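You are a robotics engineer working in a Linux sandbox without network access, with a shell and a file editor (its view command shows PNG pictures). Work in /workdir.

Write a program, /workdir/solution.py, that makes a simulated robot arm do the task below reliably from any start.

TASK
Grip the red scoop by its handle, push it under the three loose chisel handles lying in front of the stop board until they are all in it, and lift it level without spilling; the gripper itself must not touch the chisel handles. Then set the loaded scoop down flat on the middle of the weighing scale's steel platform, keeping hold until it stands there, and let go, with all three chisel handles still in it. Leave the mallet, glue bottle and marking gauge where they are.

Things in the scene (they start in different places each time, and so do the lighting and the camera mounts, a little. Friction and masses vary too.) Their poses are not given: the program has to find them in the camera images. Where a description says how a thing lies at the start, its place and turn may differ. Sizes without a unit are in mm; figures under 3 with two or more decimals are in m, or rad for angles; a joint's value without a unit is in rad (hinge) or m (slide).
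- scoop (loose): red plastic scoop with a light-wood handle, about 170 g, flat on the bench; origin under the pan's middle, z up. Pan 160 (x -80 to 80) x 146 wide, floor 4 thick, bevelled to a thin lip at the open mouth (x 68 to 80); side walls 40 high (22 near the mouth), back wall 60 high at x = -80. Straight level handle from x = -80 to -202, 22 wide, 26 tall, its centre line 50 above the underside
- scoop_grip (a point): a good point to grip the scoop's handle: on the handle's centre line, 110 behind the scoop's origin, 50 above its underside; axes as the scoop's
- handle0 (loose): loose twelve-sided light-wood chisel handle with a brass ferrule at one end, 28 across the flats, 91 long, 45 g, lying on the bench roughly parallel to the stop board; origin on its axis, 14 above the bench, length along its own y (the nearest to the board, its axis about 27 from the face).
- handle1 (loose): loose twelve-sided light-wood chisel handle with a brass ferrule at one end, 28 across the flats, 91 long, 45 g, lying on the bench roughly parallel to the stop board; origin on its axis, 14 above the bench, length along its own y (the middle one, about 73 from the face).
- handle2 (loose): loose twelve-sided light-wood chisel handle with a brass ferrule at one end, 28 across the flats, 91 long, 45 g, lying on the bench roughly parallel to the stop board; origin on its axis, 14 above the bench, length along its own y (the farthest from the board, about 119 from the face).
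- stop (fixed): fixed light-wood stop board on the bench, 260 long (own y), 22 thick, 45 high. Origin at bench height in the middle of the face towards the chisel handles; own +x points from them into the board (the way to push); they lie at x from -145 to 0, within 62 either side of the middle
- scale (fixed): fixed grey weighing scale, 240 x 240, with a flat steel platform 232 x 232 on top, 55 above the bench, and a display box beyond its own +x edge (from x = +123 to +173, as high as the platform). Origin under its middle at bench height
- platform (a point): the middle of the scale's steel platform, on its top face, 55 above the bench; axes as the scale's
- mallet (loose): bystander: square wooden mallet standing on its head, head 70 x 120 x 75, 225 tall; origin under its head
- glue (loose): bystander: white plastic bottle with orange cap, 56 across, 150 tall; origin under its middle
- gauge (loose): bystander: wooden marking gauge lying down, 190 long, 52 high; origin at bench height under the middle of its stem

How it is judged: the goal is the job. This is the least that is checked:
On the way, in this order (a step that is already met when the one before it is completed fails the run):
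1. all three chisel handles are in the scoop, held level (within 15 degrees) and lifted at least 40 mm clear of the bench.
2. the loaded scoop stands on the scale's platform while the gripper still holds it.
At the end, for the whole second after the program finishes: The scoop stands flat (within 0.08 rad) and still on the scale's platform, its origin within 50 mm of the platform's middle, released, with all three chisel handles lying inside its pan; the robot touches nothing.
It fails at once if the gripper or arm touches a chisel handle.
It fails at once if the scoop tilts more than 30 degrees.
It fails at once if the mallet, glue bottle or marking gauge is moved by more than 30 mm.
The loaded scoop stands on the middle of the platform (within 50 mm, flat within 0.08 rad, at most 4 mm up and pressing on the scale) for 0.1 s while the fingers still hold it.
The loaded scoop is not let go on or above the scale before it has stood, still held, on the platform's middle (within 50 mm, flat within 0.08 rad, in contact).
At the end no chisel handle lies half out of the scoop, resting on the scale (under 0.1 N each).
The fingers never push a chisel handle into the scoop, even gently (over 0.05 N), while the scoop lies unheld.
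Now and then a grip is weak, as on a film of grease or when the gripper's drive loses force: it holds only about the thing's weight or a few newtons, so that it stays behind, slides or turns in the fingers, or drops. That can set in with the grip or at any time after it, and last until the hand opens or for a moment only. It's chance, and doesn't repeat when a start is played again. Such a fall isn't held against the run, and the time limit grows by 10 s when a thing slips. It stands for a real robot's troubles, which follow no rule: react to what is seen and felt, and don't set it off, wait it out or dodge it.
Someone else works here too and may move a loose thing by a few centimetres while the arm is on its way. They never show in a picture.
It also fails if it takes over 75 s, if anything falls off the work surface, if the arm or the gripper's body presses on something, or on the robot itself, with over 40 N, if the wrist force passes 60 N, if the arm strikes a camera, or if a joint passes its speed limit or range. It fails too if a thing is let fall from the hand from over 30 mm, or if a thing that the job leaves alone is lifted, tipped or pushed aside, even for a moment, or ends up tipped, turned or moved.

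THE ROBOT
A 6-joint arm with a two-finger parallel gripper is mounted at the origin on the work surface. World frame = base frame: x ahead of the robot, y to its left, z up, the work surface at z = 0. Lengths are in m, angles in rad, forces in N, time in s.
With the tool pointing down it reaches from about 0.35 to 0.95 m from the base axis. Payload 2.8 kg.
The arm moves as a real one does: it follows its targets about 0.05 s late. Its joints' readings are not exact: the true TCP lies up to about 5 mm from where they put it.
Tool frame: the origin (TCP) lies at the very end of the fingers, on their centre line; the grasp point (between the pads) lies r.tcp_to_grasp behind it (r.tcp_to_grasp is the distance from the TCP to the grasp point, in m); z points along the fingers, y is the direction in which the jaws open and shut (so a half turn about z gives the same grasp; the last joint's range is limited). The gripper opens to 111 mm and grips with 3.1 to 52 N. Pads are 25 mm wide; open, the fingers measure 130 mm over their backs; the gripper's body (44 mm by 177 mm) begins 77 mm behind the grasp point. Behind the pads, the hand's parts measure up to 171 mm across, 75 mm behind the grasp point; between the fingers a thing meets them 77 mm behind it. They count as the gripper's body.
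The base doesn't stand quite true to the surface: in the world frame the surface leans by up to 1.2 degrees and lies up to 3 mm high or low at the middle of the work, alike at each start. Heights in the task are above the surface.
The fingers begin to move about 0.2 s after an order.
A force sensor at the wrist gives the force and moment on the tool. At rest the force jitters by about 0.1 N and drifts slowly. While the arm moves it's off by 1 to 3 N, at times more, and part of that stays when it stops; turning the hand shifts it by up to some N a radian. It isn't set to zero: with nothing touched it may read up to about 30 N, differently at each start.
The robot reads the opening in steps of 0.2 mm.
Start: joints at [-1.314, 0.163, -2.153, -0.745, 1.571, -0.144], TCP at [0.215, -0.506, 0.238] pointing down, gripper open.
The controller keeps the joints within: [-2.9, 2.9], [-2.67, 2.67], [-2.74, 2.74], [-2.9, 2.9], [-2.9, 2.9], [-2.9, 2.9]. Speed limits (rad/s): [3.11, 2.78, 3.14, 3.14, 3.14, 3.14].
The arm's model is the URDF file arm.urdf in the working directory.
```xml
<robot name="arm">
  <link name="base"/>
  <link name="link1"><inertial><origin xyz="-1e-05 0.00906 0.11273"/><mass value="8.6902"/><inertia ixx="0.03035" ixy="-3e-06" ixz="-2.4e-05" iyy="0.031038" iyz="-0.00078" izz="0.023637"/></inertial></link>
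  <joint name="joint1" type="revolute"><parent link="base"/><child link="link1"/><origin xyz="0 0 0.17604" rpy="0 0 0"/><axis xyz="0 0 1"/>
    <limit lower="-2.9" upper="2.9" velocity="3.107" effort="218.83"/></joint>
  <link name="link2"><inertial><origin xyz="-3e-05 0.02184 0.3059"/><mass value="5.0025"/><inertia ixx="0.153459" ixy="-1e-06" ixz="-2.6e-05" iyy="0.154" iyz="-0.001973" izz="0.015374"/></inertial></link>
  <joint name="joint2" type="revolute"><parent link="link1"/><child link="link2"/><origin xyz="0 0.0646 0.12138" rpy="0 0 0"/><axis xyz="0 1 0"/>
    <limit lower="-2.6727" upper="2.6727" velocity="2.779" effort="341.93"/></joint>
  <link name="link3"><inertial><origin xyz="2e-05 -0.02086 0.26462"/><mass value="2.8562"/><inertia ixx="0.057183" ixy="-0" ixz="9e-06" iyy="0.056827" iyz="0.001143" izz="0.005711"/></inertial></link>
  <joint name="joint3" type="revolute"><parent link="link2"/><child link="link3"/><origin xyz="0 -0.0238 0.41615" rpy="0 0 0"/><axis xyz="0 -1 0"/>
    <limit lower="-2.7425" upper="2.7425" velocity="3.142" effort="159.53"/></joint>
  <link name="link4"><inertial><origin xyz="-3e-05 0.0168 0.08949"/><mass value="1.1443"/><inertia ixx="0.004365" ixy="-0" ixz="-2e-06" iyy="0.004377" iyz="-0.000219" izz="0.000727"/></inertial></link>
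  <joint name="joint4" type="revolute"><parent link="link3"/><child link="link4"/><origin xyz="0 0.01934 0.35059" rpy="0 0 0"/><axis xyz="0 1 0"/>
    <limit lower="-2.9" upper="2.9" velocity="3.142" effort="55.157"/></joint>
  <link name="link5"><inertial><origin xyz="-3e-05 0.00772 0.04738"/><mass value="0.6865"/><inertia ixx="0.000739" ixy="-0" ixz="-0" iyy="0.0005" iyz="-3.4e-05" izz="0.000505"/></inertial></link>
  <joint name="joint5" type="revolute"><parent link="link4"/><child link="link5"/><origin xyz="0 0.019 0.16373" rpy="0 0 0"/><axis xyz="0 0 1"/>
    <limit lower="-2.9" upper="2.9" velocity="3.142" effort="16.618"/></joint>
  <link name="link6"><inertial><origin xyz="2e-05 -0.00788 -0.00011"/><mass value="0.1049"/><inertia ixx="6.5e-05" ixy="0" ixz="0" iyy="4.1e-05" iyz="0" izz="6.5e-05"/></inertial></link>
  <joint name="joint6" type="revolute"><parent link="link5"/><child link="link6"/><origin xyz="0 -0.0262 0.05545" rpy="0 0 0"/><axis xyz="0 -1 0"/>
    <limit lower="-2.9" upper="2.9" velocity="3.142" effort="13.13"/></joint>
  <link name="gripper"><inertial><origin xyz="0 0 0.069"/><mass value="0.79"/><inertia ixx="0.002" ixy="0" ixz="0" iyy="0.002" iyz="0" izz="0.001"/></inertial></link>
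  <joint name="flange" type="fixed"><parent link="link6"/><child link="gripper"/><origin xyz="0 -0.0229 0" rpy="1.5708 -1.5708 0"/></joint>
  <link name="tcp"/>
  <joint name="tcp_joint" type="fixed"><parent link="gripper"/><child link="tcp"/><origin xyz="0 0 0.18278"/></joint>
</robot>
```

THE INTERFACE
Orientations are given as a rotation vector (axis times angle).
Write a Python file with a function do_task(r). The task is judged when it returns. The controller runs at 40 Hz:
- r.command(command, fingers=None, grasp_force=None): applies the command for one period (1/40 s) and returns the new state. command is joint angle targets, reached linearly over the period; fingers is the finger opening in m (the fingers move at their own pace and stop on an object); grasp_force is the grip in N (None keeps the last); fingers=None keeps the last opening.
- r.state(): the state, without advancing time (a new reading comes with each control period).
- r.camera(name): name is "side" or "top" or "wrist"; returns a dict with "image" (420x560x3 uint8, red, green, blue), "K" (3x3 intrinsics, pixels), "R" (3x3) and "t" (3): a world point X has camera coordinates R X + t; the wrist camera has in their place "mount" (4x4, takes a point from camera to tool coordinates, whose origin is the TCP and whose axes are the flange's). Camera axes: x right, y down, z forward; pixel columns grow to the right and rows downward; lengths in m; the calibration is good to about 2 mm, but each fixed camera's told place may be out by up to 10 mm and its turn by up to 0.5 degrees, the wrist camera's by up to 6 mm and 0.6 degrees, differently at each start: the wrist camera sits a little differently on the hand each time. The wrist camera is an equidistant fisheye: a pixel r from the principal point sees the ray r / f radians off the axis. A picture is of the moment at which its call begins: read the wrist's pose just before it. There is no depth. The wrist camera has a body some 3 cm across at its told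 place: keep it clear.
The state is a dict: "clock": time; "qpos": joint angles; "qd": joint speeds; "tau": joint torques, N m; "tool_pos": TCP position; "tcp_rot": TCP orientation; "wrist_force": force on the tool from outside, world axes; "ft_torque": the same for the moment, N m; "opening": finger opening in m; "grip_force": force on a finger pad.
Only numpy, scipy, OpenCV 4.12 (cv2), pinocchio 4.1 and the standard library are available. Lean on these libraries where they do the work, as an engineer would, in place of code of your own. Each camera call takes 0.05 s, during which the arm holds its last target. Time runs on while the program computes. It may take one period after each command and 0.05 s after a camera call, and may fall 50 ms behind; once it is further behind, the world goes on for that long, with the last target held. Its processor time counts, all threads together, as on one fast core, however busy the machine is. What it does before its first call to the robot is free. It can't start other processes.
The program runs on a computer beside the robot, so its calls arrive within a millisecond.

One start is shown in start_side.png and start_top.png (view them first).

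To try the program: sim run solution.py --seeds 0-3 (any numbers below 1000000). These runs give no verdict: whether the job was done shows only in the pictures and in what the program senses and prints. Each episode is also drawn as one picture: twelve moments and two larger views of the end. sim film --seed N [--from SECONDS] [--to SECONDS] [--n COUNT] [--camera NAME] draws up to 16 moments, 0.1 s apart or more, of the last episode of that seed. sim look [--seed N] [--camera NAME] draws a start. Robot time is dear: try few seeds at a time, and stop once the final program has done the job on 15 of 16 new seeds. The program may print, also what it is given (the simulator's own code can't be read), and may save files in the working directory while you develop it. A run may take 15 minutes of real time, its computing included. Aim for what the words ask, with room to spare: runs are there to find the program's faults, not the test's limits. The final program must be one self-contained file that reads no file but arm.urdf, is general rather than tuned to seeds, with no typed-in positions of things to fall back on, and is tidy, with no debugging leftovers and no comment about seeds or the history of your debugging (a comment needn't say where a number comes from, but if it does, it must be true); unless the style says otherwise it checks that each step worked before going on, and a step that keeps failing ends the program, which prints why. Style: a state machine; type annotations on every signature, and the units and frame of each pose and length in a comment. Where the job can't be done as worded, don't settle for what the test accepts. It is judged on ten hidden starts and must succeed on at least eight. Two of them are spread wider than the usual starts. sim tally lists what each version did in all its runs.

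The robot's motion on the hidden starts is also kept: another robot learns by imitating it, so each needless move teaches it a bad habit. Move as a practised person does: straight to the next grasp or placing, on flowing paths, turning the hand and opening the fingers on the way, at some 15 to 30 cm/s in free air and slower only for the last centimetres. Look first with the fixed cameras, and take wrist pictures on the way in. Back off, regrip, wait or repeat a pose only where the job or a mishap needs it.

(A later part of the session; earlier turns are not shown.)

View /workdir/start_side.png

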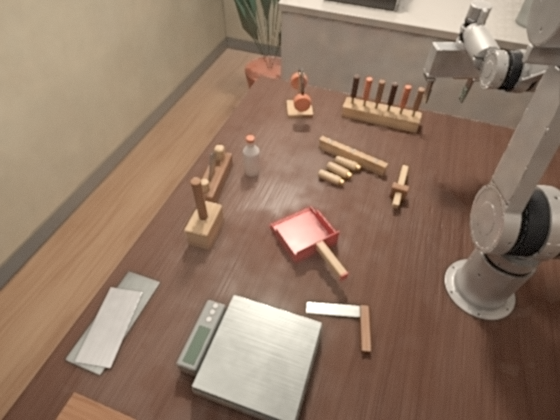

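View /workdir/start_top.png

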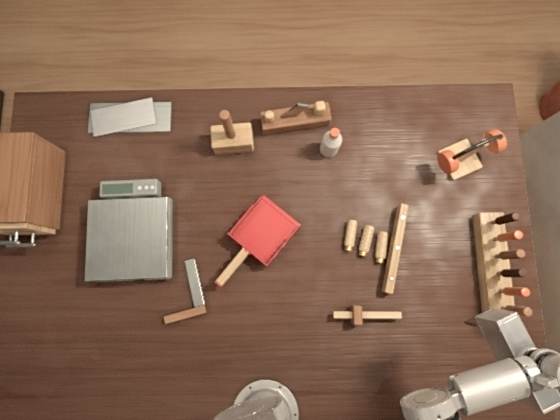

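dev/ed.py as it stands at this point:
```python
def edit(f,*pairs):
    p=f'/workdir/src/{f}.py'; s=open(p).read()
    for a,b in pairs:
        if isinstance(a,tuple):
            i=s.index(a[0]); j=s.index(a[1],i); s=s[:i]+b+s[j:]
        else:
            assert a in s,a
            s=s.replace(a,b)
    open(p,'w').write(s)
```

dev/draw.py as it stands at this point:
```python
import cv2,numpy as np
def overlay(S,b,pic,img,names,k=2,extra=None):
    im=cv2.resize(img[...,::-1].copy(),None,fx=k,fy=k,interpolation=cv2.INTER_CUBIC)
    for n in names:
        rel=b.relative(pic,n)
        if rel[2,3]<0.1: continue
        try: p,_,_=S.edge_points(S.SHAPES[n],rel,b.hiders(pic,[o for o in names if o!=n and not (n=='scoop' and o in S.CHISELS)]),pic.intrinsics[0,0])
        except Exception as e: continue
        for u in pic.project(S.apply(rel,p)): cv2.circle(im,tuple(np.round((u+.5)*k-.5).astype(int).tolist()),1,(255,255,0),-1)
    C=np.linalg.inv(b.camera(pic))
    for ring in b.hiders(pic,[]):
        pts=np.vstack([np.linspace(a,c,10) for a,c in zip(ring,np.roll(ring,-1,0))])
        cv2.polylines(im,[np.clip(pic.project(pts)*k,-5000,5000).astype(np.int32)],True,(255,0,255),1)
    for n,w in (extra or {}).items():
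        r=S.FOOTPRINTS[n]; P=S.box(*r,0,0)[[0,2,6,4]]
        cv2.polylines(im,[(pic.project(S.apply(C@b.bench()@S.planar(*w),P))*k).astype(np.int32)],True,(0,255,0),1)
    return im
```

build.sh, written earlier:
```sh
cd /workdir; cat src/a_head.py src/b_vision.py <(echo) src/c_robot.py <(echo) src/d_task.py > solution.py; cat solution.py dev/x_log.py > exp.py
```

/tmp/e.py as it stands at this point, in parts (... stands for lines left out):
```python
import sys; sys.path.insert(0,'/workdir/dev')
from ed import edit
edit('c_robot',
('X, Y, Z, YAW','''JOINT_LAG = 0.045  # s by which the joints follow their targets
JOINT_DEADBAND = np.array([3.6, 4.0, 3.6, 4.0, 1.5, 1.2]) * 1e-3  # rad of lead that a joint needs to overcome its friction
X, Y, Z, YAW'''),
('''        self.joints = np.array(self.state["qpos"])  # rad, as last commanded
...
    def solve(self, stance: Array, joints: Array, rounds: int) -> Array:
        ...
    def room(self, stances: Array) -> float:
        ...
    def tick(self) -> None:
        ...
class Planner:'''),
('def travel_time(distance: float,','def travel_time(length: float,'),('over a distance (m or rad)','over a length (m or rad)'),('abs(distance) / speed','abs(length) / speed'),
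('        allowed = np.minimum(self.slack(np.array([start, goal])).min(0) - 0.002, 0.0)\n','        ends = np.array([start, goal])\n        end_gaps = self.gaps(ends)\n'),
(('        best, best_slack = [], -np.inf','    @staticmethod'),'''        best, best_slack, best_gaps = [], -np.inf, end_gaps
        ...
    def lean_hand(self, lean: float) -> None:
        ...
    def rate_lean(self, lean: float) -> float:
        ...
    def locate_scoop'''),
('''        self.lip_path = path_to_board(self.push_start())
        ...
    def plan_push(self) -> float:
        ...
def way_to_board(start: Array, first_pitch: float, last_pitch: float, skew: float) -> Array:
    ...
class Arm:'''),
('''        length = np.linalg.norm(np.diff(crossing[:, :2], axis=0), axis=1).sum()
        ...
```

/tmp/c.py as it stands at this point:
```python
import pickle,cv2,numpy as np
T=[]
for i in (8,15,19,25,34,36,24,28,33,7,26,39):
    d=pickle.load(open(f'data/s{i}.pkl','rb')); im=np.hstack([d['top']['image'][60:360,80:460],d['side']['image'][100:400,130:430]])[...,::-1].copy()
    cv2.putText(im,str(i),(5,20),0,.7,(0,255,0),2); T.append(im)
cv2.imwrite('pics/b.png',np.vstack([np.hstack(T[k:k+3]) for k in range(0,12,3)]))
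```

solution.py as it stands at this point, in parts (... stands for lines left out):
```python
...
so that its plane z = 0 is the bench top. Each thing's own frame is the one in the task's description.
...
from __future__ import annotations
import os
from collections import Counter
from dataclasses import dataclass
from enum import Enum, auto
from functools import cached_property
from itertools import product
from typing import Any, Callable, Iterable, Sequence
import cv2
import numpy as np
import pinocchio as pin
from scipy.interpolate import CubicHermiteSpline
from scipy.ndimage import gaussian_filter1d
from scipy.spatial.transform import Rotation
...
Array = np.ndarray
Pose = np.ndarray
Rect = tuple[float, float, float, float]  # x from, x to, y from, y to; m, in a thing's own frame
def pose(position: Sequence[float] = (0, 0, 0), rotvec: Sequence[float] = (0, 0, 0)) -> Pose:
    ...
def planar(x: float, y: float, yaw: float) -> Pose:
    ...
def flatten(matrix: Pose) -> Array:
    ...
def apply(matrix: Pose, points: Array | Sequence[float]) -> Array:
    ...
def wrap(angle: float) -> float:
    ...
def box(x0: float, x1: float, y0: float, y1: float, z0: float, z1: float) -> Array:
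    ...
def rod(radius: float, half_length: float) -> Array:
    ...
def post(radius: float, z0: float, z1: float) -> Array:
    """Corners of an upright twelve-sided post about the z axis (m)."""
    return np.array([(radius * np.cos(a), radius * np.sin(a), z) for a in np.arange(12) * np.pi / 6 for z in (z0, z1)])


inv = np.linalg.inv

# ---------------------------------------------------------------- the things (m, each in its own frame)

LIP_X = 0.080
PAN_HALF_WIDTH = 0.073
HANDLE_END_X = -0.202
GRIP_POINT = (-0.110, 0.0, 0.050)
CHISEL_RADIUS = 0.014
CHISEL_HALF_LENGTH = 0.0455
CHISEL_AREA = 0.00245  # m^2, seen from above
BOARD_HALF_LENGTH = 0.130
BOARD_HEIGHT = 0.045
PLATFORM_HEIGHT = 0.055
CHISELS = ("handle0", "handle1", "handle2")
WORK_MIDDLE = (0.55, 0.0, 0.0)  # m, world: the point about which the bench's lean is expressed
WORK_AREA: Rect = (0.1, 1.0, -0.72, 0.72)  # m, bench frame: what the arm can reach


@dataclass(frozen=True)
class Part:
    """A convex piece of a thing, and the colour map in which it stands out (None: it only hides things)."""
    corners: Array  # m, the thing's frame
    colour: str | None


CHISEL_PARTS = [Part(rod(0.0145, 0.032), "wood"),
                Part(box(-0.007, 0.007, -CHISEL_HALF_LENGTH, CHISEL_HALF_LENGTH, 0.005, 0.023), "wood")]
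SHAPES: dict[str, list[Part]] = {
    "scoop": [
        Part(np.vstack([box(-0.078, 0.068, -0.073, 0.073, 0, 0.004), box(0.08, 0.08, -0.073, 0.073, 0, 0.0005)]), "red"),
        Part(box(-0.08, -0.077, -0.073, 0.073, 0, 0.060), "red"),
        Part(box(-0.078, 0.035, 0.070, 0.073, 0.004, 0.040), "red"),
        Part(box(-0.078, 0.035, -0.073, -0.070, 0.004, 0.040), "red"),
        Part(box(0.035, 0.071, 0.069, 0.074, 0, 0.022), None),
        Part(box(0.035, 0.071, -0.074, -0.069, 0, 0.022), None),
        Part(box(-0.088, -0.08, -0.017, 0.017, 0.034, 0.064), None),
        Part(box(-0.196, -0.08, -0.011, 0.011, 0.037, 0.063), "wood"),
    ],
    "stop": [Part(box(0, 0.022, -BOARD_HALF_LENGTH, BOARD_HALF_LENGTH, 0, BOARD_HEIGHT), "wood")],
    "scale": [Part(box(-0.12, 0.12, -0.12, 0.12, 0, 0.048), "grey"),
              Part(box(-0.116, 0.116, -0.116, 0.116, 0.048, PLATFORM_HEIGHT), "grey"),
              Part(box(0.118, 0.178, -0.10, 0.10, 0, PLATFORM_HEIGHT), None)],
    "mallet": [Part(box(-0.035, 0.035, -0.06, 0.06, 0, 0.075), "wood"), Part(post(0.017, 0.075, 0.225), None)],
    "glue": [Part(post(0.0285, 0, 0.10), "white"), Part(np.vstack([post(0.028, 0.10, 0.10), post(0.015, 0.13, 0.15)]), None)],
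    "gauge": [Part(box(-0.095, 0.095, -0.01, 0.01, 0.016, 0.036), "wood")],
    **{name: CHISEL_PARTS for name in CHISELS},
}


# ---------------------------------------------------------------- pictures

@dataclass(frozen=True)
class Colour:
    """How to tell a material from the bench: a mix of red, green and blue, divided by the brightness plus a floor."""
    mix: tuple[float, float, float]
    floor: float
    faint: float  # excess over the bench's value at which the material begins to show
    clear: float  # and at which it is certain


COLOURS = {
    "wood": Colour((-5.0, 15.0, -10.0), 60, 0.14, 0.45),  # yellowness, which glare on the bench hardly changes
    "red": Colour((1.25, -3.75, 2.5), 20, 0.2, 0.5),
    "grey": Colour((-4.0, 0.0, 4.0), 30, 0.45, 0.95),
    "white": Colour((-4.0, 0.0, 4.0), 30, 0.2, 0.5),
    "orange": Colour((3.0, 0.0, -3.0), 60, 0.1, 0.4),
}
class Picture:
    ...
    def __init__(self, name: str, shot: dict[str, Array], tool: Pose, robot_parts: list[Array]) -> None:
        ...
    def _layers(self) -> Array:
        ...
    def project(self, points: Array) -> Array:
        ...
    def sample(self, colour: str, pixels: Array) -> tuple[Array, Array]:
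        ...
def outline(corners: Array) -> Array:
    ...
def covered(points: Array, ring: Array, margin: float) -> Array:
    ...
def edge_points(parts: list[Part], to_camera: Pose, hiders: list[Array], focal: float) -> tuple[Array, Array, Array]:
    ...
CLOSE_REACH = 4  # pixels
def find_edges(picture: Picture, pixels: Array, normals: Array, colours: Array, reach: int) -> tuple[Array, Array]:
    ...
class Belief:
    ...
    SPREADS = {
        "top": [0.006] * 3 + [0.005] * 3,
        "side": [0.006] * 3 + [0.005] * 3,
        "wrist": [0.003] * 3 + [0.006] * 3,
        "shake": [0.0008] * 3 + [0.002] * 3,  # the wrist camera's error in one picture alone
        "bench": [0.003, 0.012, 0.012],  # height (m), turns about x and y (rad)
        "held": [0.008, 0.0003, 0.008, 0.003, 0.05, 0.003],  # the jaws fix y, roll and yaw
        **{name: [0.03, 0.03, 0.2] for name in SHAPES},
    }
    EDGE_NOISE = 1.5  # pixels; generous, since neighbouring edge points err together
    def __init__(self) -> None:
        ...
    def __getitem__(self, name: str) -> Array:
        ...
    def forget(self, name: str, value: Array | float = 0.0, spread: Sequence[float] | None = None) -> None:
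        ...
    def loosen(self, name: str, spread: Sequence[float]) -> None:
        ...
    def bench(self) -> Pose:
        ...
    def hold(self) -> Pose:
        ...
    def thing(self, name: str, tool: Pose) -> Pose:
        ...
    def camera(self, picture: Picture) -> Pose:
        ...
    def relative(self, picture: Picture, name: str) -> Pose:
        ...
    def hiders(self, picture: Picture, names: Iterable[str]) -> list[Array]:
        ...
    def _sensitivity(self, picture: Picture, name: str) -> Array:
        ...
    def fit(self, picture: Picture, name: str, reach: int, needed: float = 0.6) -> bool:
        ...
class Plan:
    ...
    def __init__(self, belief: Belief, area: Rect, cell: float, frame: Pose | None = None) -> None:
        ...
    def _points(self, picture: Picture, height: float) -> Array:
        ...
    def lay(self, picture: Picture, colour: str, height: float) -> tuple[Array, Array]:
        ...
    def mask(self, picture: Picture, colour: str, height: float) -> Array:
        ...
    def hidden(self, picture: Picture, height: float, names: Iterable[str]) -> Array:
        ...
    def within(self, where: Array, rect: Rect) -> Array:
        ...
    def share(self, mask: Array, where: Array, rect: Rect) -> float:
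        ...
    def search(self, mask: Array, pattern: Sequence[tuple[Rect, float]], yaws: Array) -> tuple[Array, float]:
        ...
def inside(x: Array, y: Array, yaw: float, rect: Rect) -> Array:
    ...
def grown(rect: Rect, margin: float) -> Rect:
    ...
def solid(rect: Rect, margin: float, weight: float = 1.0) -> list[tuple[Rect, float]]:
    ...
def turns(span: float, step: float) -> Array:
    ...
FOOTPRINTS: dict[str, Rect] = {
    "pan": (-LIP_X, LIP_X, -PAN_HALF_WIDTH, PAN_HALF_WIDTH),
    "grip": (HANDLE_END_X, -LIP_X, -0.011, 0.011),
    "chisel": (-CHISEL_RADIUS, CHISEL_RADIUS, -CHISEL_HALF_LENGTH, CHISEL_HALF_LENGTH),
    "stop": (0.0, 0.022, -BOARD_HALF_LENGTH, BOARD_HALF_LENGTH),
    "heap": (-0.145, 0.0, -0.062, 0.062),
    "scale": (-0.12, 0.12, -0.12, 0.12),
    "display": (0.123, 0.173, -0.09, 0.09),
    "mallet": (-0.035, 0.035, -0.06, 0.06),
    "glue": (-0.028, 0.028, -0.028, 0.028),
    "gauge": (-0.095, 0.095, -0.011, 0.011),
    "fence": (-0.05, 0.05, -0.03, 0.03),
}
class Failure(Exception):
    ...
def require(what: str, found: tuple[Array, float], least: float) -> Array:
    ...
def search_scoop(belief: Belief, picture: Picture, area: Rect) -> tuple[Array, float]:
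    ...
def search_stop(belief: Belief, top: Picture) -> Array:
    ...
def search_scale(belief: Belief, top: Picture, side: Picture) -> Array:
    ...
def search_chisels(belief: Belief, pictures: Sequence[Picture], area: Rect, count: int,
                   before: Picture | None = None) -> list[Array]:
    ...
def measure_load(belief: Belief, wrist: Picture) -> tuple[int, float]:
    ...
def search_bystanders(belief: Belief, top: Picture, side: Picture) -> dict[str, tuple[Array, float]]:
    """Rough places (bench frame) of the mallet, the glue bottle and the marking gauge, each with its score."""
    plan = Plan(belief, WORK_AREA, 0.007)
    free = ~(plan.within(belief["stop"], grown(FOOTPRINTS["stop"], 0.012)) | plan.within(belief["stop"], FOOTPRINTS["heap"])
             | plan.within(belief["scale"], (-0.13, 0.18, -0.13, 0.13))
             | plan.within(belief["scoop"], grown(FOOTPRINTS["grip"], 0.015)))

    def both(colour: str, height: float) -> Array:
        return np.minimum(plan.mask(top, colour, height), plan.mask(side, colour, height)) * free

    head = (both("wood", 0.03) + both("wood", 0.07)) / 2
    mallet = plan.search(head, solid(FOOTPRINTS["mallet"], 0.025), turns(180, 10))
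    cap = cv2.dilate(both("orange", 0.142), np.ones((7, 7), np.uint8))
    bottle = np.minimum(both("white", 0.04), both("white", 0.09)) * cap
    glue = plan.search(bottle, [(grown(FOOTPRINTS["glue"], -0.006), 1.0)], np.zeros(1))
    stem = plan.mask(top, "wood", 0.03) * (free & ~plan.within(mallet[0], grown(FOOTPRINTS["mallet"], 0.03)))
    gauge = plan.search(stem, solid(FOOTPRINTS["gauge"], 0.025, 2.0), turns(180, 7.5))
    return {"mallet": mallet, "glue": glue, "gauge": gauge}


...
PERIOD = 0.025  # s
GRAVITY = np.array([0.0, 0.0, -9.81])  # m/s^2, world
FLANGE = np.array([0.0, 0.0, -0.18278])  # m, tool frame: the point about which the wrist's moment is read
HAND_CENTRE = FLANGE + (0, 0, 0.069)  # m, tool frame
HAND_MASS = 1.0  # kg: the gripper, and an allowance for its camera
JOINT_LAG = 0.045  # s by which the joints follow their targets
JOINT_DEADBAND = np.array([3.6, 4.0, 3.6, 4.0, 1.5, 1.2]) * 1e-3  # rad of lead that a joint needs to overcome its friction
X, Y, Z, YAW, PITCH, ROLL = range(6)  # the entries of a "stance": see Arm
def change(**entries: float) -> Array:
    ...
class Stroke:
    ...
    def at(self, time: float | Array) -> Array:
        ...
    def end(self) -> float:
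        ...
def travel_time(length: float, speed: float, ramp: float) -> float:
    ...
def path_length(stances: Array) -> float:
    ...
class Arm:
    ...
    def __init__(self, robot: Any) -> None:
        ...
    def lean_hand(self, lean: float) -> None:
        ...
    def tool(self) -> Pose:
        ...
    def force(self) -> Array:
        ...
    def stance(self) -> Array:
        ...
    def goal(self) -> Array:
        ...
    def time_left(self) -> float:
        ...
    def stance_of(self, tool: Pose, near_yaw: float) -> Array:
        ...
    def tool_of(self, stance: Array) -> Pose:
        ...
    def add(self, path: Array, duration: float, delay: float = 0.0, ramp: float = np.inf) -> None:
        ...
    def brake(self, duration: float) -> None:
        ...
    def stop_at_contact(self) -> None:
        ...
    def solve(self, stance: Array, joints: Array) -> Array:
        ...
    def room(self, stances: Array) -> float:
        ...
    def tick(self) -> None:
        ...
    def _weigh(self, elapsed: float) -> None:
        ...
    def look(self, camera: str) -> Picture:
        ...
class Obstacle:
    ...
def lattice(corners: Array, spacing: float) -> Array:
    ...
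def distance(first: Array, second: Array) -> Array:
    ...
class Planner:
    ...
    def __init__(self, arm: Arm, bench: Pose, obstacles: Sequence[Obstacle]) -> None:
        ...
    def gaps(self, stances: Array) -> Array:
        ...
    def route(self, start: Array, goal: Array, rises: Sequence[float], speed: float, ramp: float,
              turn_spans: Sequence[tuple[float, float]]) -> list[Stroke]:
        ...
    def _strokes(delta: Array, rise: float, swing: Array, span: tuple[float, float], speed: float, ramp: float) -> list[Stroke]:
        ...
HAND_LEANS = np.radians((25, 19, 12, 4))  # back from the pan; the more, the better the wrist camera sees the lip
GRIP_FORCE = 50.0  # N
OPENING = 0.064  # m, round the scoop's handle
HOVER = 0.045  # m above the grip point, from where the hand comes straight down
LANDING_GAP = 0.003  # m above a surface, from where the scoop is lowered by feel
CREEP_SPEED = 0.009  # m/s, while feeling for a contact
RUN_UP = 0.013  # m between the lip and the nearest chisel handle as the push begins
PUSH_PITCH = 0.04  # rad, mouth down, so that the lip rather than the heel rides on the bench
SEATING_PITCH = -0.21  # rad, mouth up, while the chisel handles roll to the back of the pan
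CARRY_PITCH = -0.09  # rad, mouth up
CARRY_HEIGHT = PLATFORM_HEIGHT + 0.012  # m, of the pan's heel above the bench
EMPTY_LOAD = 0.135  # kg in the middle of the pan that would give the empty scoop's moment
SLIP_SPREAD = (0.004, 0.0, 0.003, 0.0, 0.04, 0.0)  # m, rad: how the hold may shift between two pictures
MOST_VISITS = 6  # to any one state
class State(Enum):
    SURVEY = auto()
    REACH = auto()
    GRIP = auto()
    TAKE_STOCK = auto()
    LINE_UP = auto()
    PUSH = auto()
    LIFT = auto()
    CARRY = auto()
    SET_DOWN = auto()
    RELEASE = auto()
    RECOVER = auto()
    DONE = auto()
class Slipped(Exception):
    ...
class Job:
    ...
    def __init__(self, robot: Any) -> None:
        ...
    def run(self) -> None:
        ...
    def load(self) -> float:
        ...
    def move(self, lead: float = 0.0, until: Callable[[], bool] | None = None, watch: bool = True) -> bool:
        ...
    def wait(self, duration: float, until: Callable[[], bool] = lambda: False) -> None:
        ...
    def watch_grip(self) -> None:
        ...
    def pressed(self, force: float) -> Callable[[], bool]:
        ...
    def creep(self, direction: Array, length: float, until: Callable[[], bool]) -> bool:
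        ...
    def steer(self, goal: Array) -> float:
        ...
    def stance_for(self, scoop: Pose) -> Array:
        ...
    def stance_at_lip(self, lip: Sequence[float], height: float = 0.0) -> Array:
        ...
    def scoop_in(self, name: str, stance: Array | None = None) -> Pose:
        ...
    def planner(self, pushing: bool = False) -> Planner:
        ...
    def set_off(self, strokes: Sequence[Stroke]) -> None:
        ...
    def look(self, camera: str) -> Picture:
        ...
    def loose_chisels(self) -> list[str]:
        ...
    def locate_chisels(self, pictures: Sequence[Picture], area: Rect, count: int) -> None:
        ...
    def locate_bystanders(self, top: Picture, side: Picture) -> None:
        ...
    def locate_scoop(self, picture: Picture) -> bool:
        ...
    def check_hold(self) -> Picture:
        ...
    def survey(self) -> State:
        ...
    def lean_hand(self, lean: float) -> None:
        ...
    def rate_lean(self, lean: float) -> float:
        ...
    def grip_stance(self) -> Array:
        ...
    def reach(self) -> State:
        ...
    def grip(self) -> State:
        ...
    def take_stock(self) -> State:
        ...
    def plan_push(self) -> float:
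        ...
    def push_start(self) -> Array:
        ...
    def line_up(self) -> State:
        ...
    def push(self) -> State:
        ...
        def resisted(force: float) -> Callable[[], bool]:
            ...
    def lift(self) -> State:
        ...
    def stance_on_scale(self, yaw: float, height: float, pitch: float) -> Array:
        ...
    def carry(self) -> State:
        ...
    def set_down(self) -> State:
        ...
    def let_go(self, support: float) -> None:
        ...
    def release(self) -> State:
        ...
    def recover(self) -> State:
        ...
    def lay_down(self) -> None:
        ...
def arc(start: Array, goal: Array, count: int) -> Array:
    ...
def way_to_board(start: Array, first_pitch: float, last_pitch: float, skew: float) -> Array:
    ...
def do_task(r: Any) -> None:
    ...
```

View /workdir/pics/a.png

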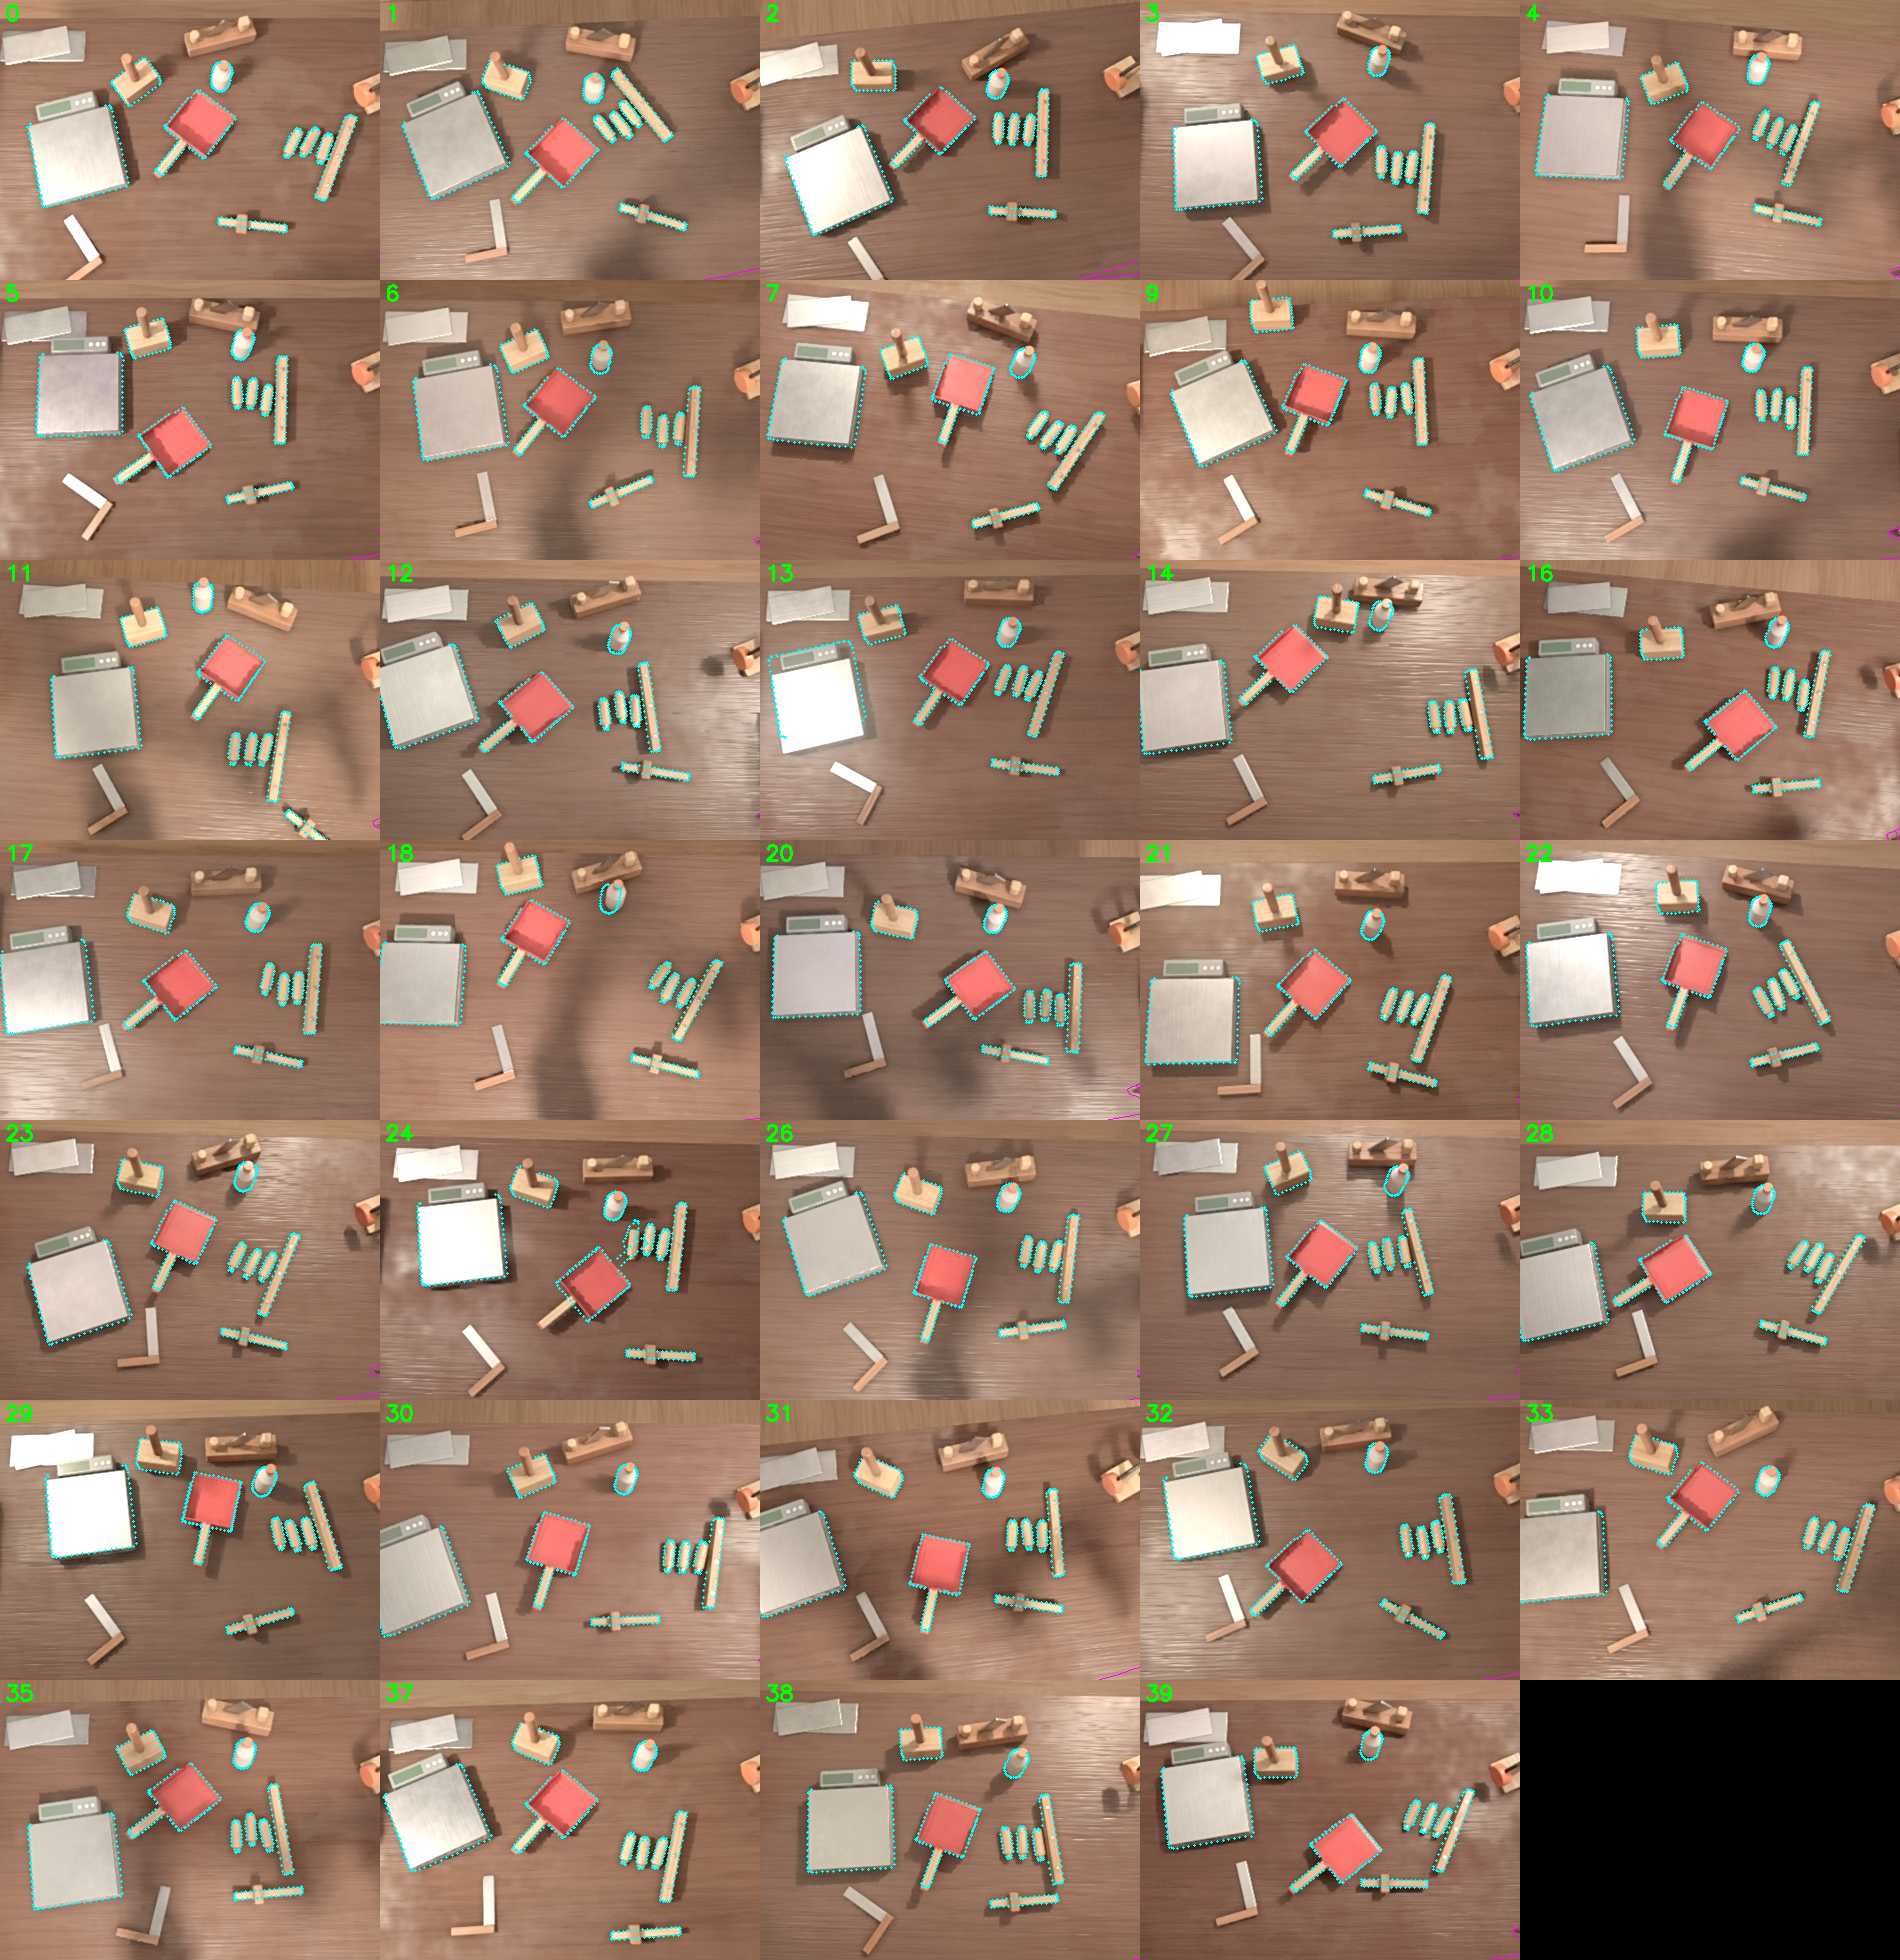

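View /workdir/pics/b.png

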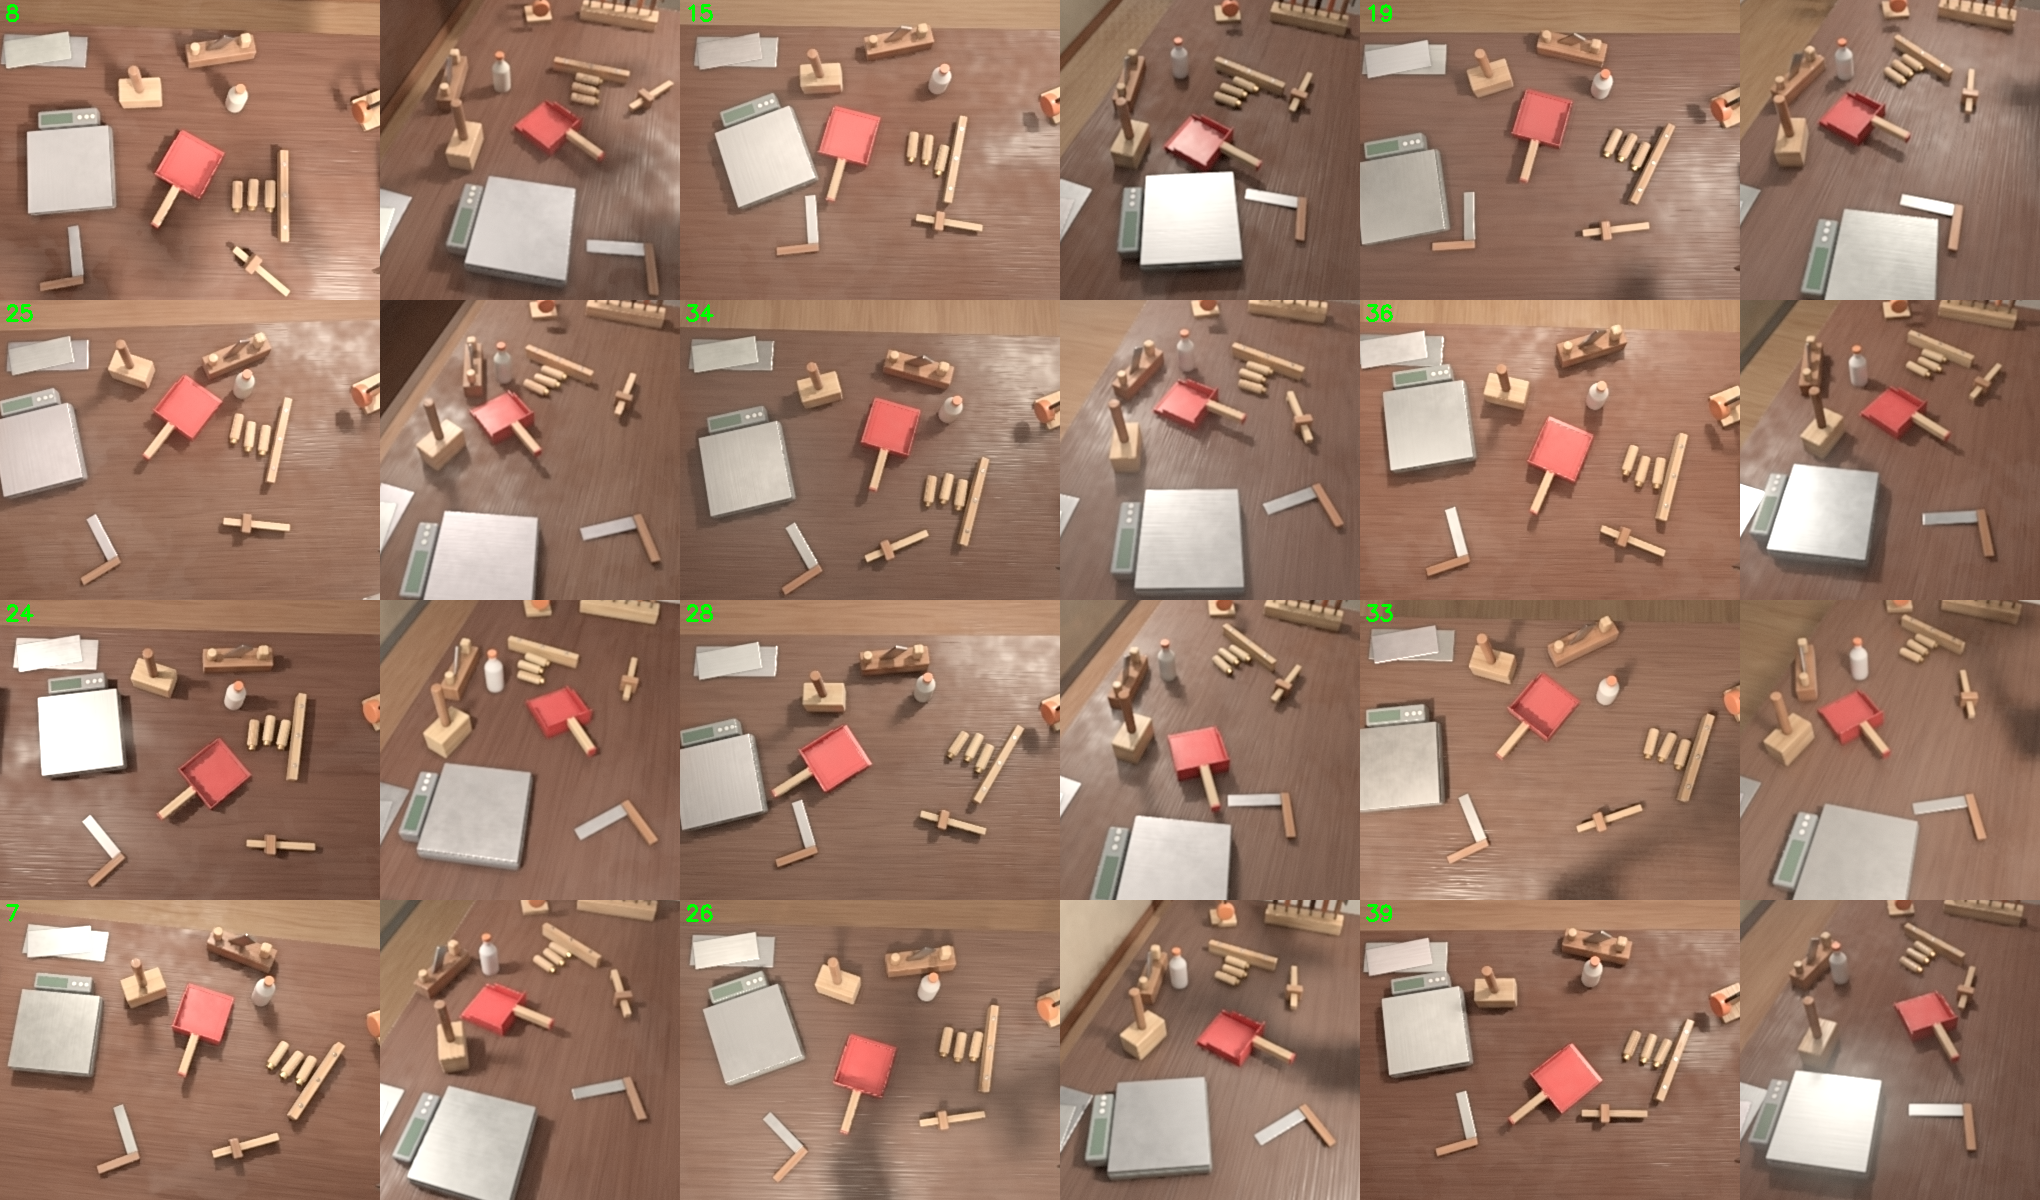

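```bash
cd /workdir; python - <<'E'
import sys; sys.path.insert(0,'/workdir/dev')
from ed import edit
edit('b_vision',('Colour((3.0, 0.0, -3.0), 60, 0.1, 0.4)','Colour((6.0, 0.0, -6.0), 255, 0.03, 0.25)'),
('both("white", 0.09)) * cap','both("white", 0.09)) * (0.4 + 0.6 * cap)'),
('plan.search(bottle, [(grown(FOOTPRINTS["glue"], -0.006), 1.0)], np.zeros(1))','plan.search(bottle, solid(grown(FOOTPRINTS["glue"], -0.004), 0.03, 0.7), np.zeros(1))'))
E
bash dev/build.sh; cat > /tmp/c.py <<'E'
import sys; sys.path[:0]=['dev','.']
import draw,numpy as np,pickle,time,cv2,glob
import solution as S
class R:
    tcp_to_grasp=.0115
    def __init__(s,d): s.d=d
    def state(s): return s.d['state']
    def camera(s,n): return s.d[n]
se=S.Plan.search; M=[]
def s2(p,m,*a):
    o=se(p,m,*a); M.append((p,m.copy(),o)); return o
S.Plan.search=s2; rows=[]
for i in (24,13,14,39,34,29):
    M.clear(); d=pickle.load(open(f'data/s{i}.pkl','rb')); J=S.Job(R(d)); J.survey(); ims=[]
    print(i,[(m[2][0].round(3).tolist(),round(m[2][1],2)) for m in M[2:]])
    for k in (2,3,5,7): ims.append(cv2.cvtColor(cv2.resize((M[k][1].T[::-1,::-1]*255).astype(np.uint8),(400,300)),8))
    ims.append(draw.overlay(S,J.belief,J.look('side'),d['side']['image'],J.belief.placed,1)[120:420,100:450])
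    rows.append(np.hstack(ims))
cv2.imwrite('pics/b.png',np.vstack(rows))
E
python /tmp/c.py
```

View /workdir/pics/b.png

```text
24 [([0.616, 0.316, 0.175], 0.65), ([-0.029, 0.006, 0.0], 0.76), ([-0.073, 0.014, 0.0], 0.71), ([-0.123, 0.017, -0.209], 0.47), ([0.776, 0.113, 0.0], 0.62), ([0.726, -0.125, 0.0], 0.67), ([0.307, -0.272, -1.571], 0.61)]
13 [([0.625, 0.379, 0.175], 0.48), ([-0.125, 0.002, 0.0], 0.8), ([-0.077, 0.018, 0.0], 0.8), ([-0.031, 0.018, -0.105], 0.77), ([0.812, 0.185, 0.349], 0.67), ([0.776, -0.195, 0.0], 0.7), ([0.386, -0.238, 1.44], 0.68)]
14 [([0.532, 0.393, 0.175], 0.7), ([-0.121, 0.01, 0.0], 0.81), ([-0.072, 0.006, -0.105], 0.79), ([-0.029, 0.006, 0.0], 0.77), ([0.815, -0.038, -0.175], 0.54), ([0.818, -0.174, 0.0], 0.35), ([0.35, -0.249, -1.309], 0.6)]
39 [([0.624, 0.328, 0.175], 0.6), ([-0.121, -0.002, 0.0], 0.81), ([-0.073, 0.01, 0.0], 0.79), ([-0.027, 0.014, -0.105], 0.76), ([0.747, 0.127, 0.0], 0.61), ([0.81, -0.16, 0.0], 0.58), ([0.391, -0.223, -1.571], 0.62)]
34 [([0.515, 0.322, 0.262], 0.66), ([-0.073, 0.018, 0.0], 0.82), ([-0.029, 0.014, 0.0], 0.79), ([-0.121, -0.003, 0.105], 0.77), ([0.761, 0.122, 0.349], 0.64), ([0.874, 0.344, 0.0], 0.3), ([0.305, -0.116, -1.178], 0.71)]
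29 [([0.655, 0.29, 0.087], 0.7), ([-0.077, -0.002, 0.0], 0.8), ([-0.033, -0.006, 0.0], 0.79), ([-0.12, 0.015, -0.105], 0.78), ([0.83, 0.087, -0.175], 0.56), ([0.74, -0.223, 0.0], 0.62), ([0.344, -0.199, -1.309], 0.73)]
```

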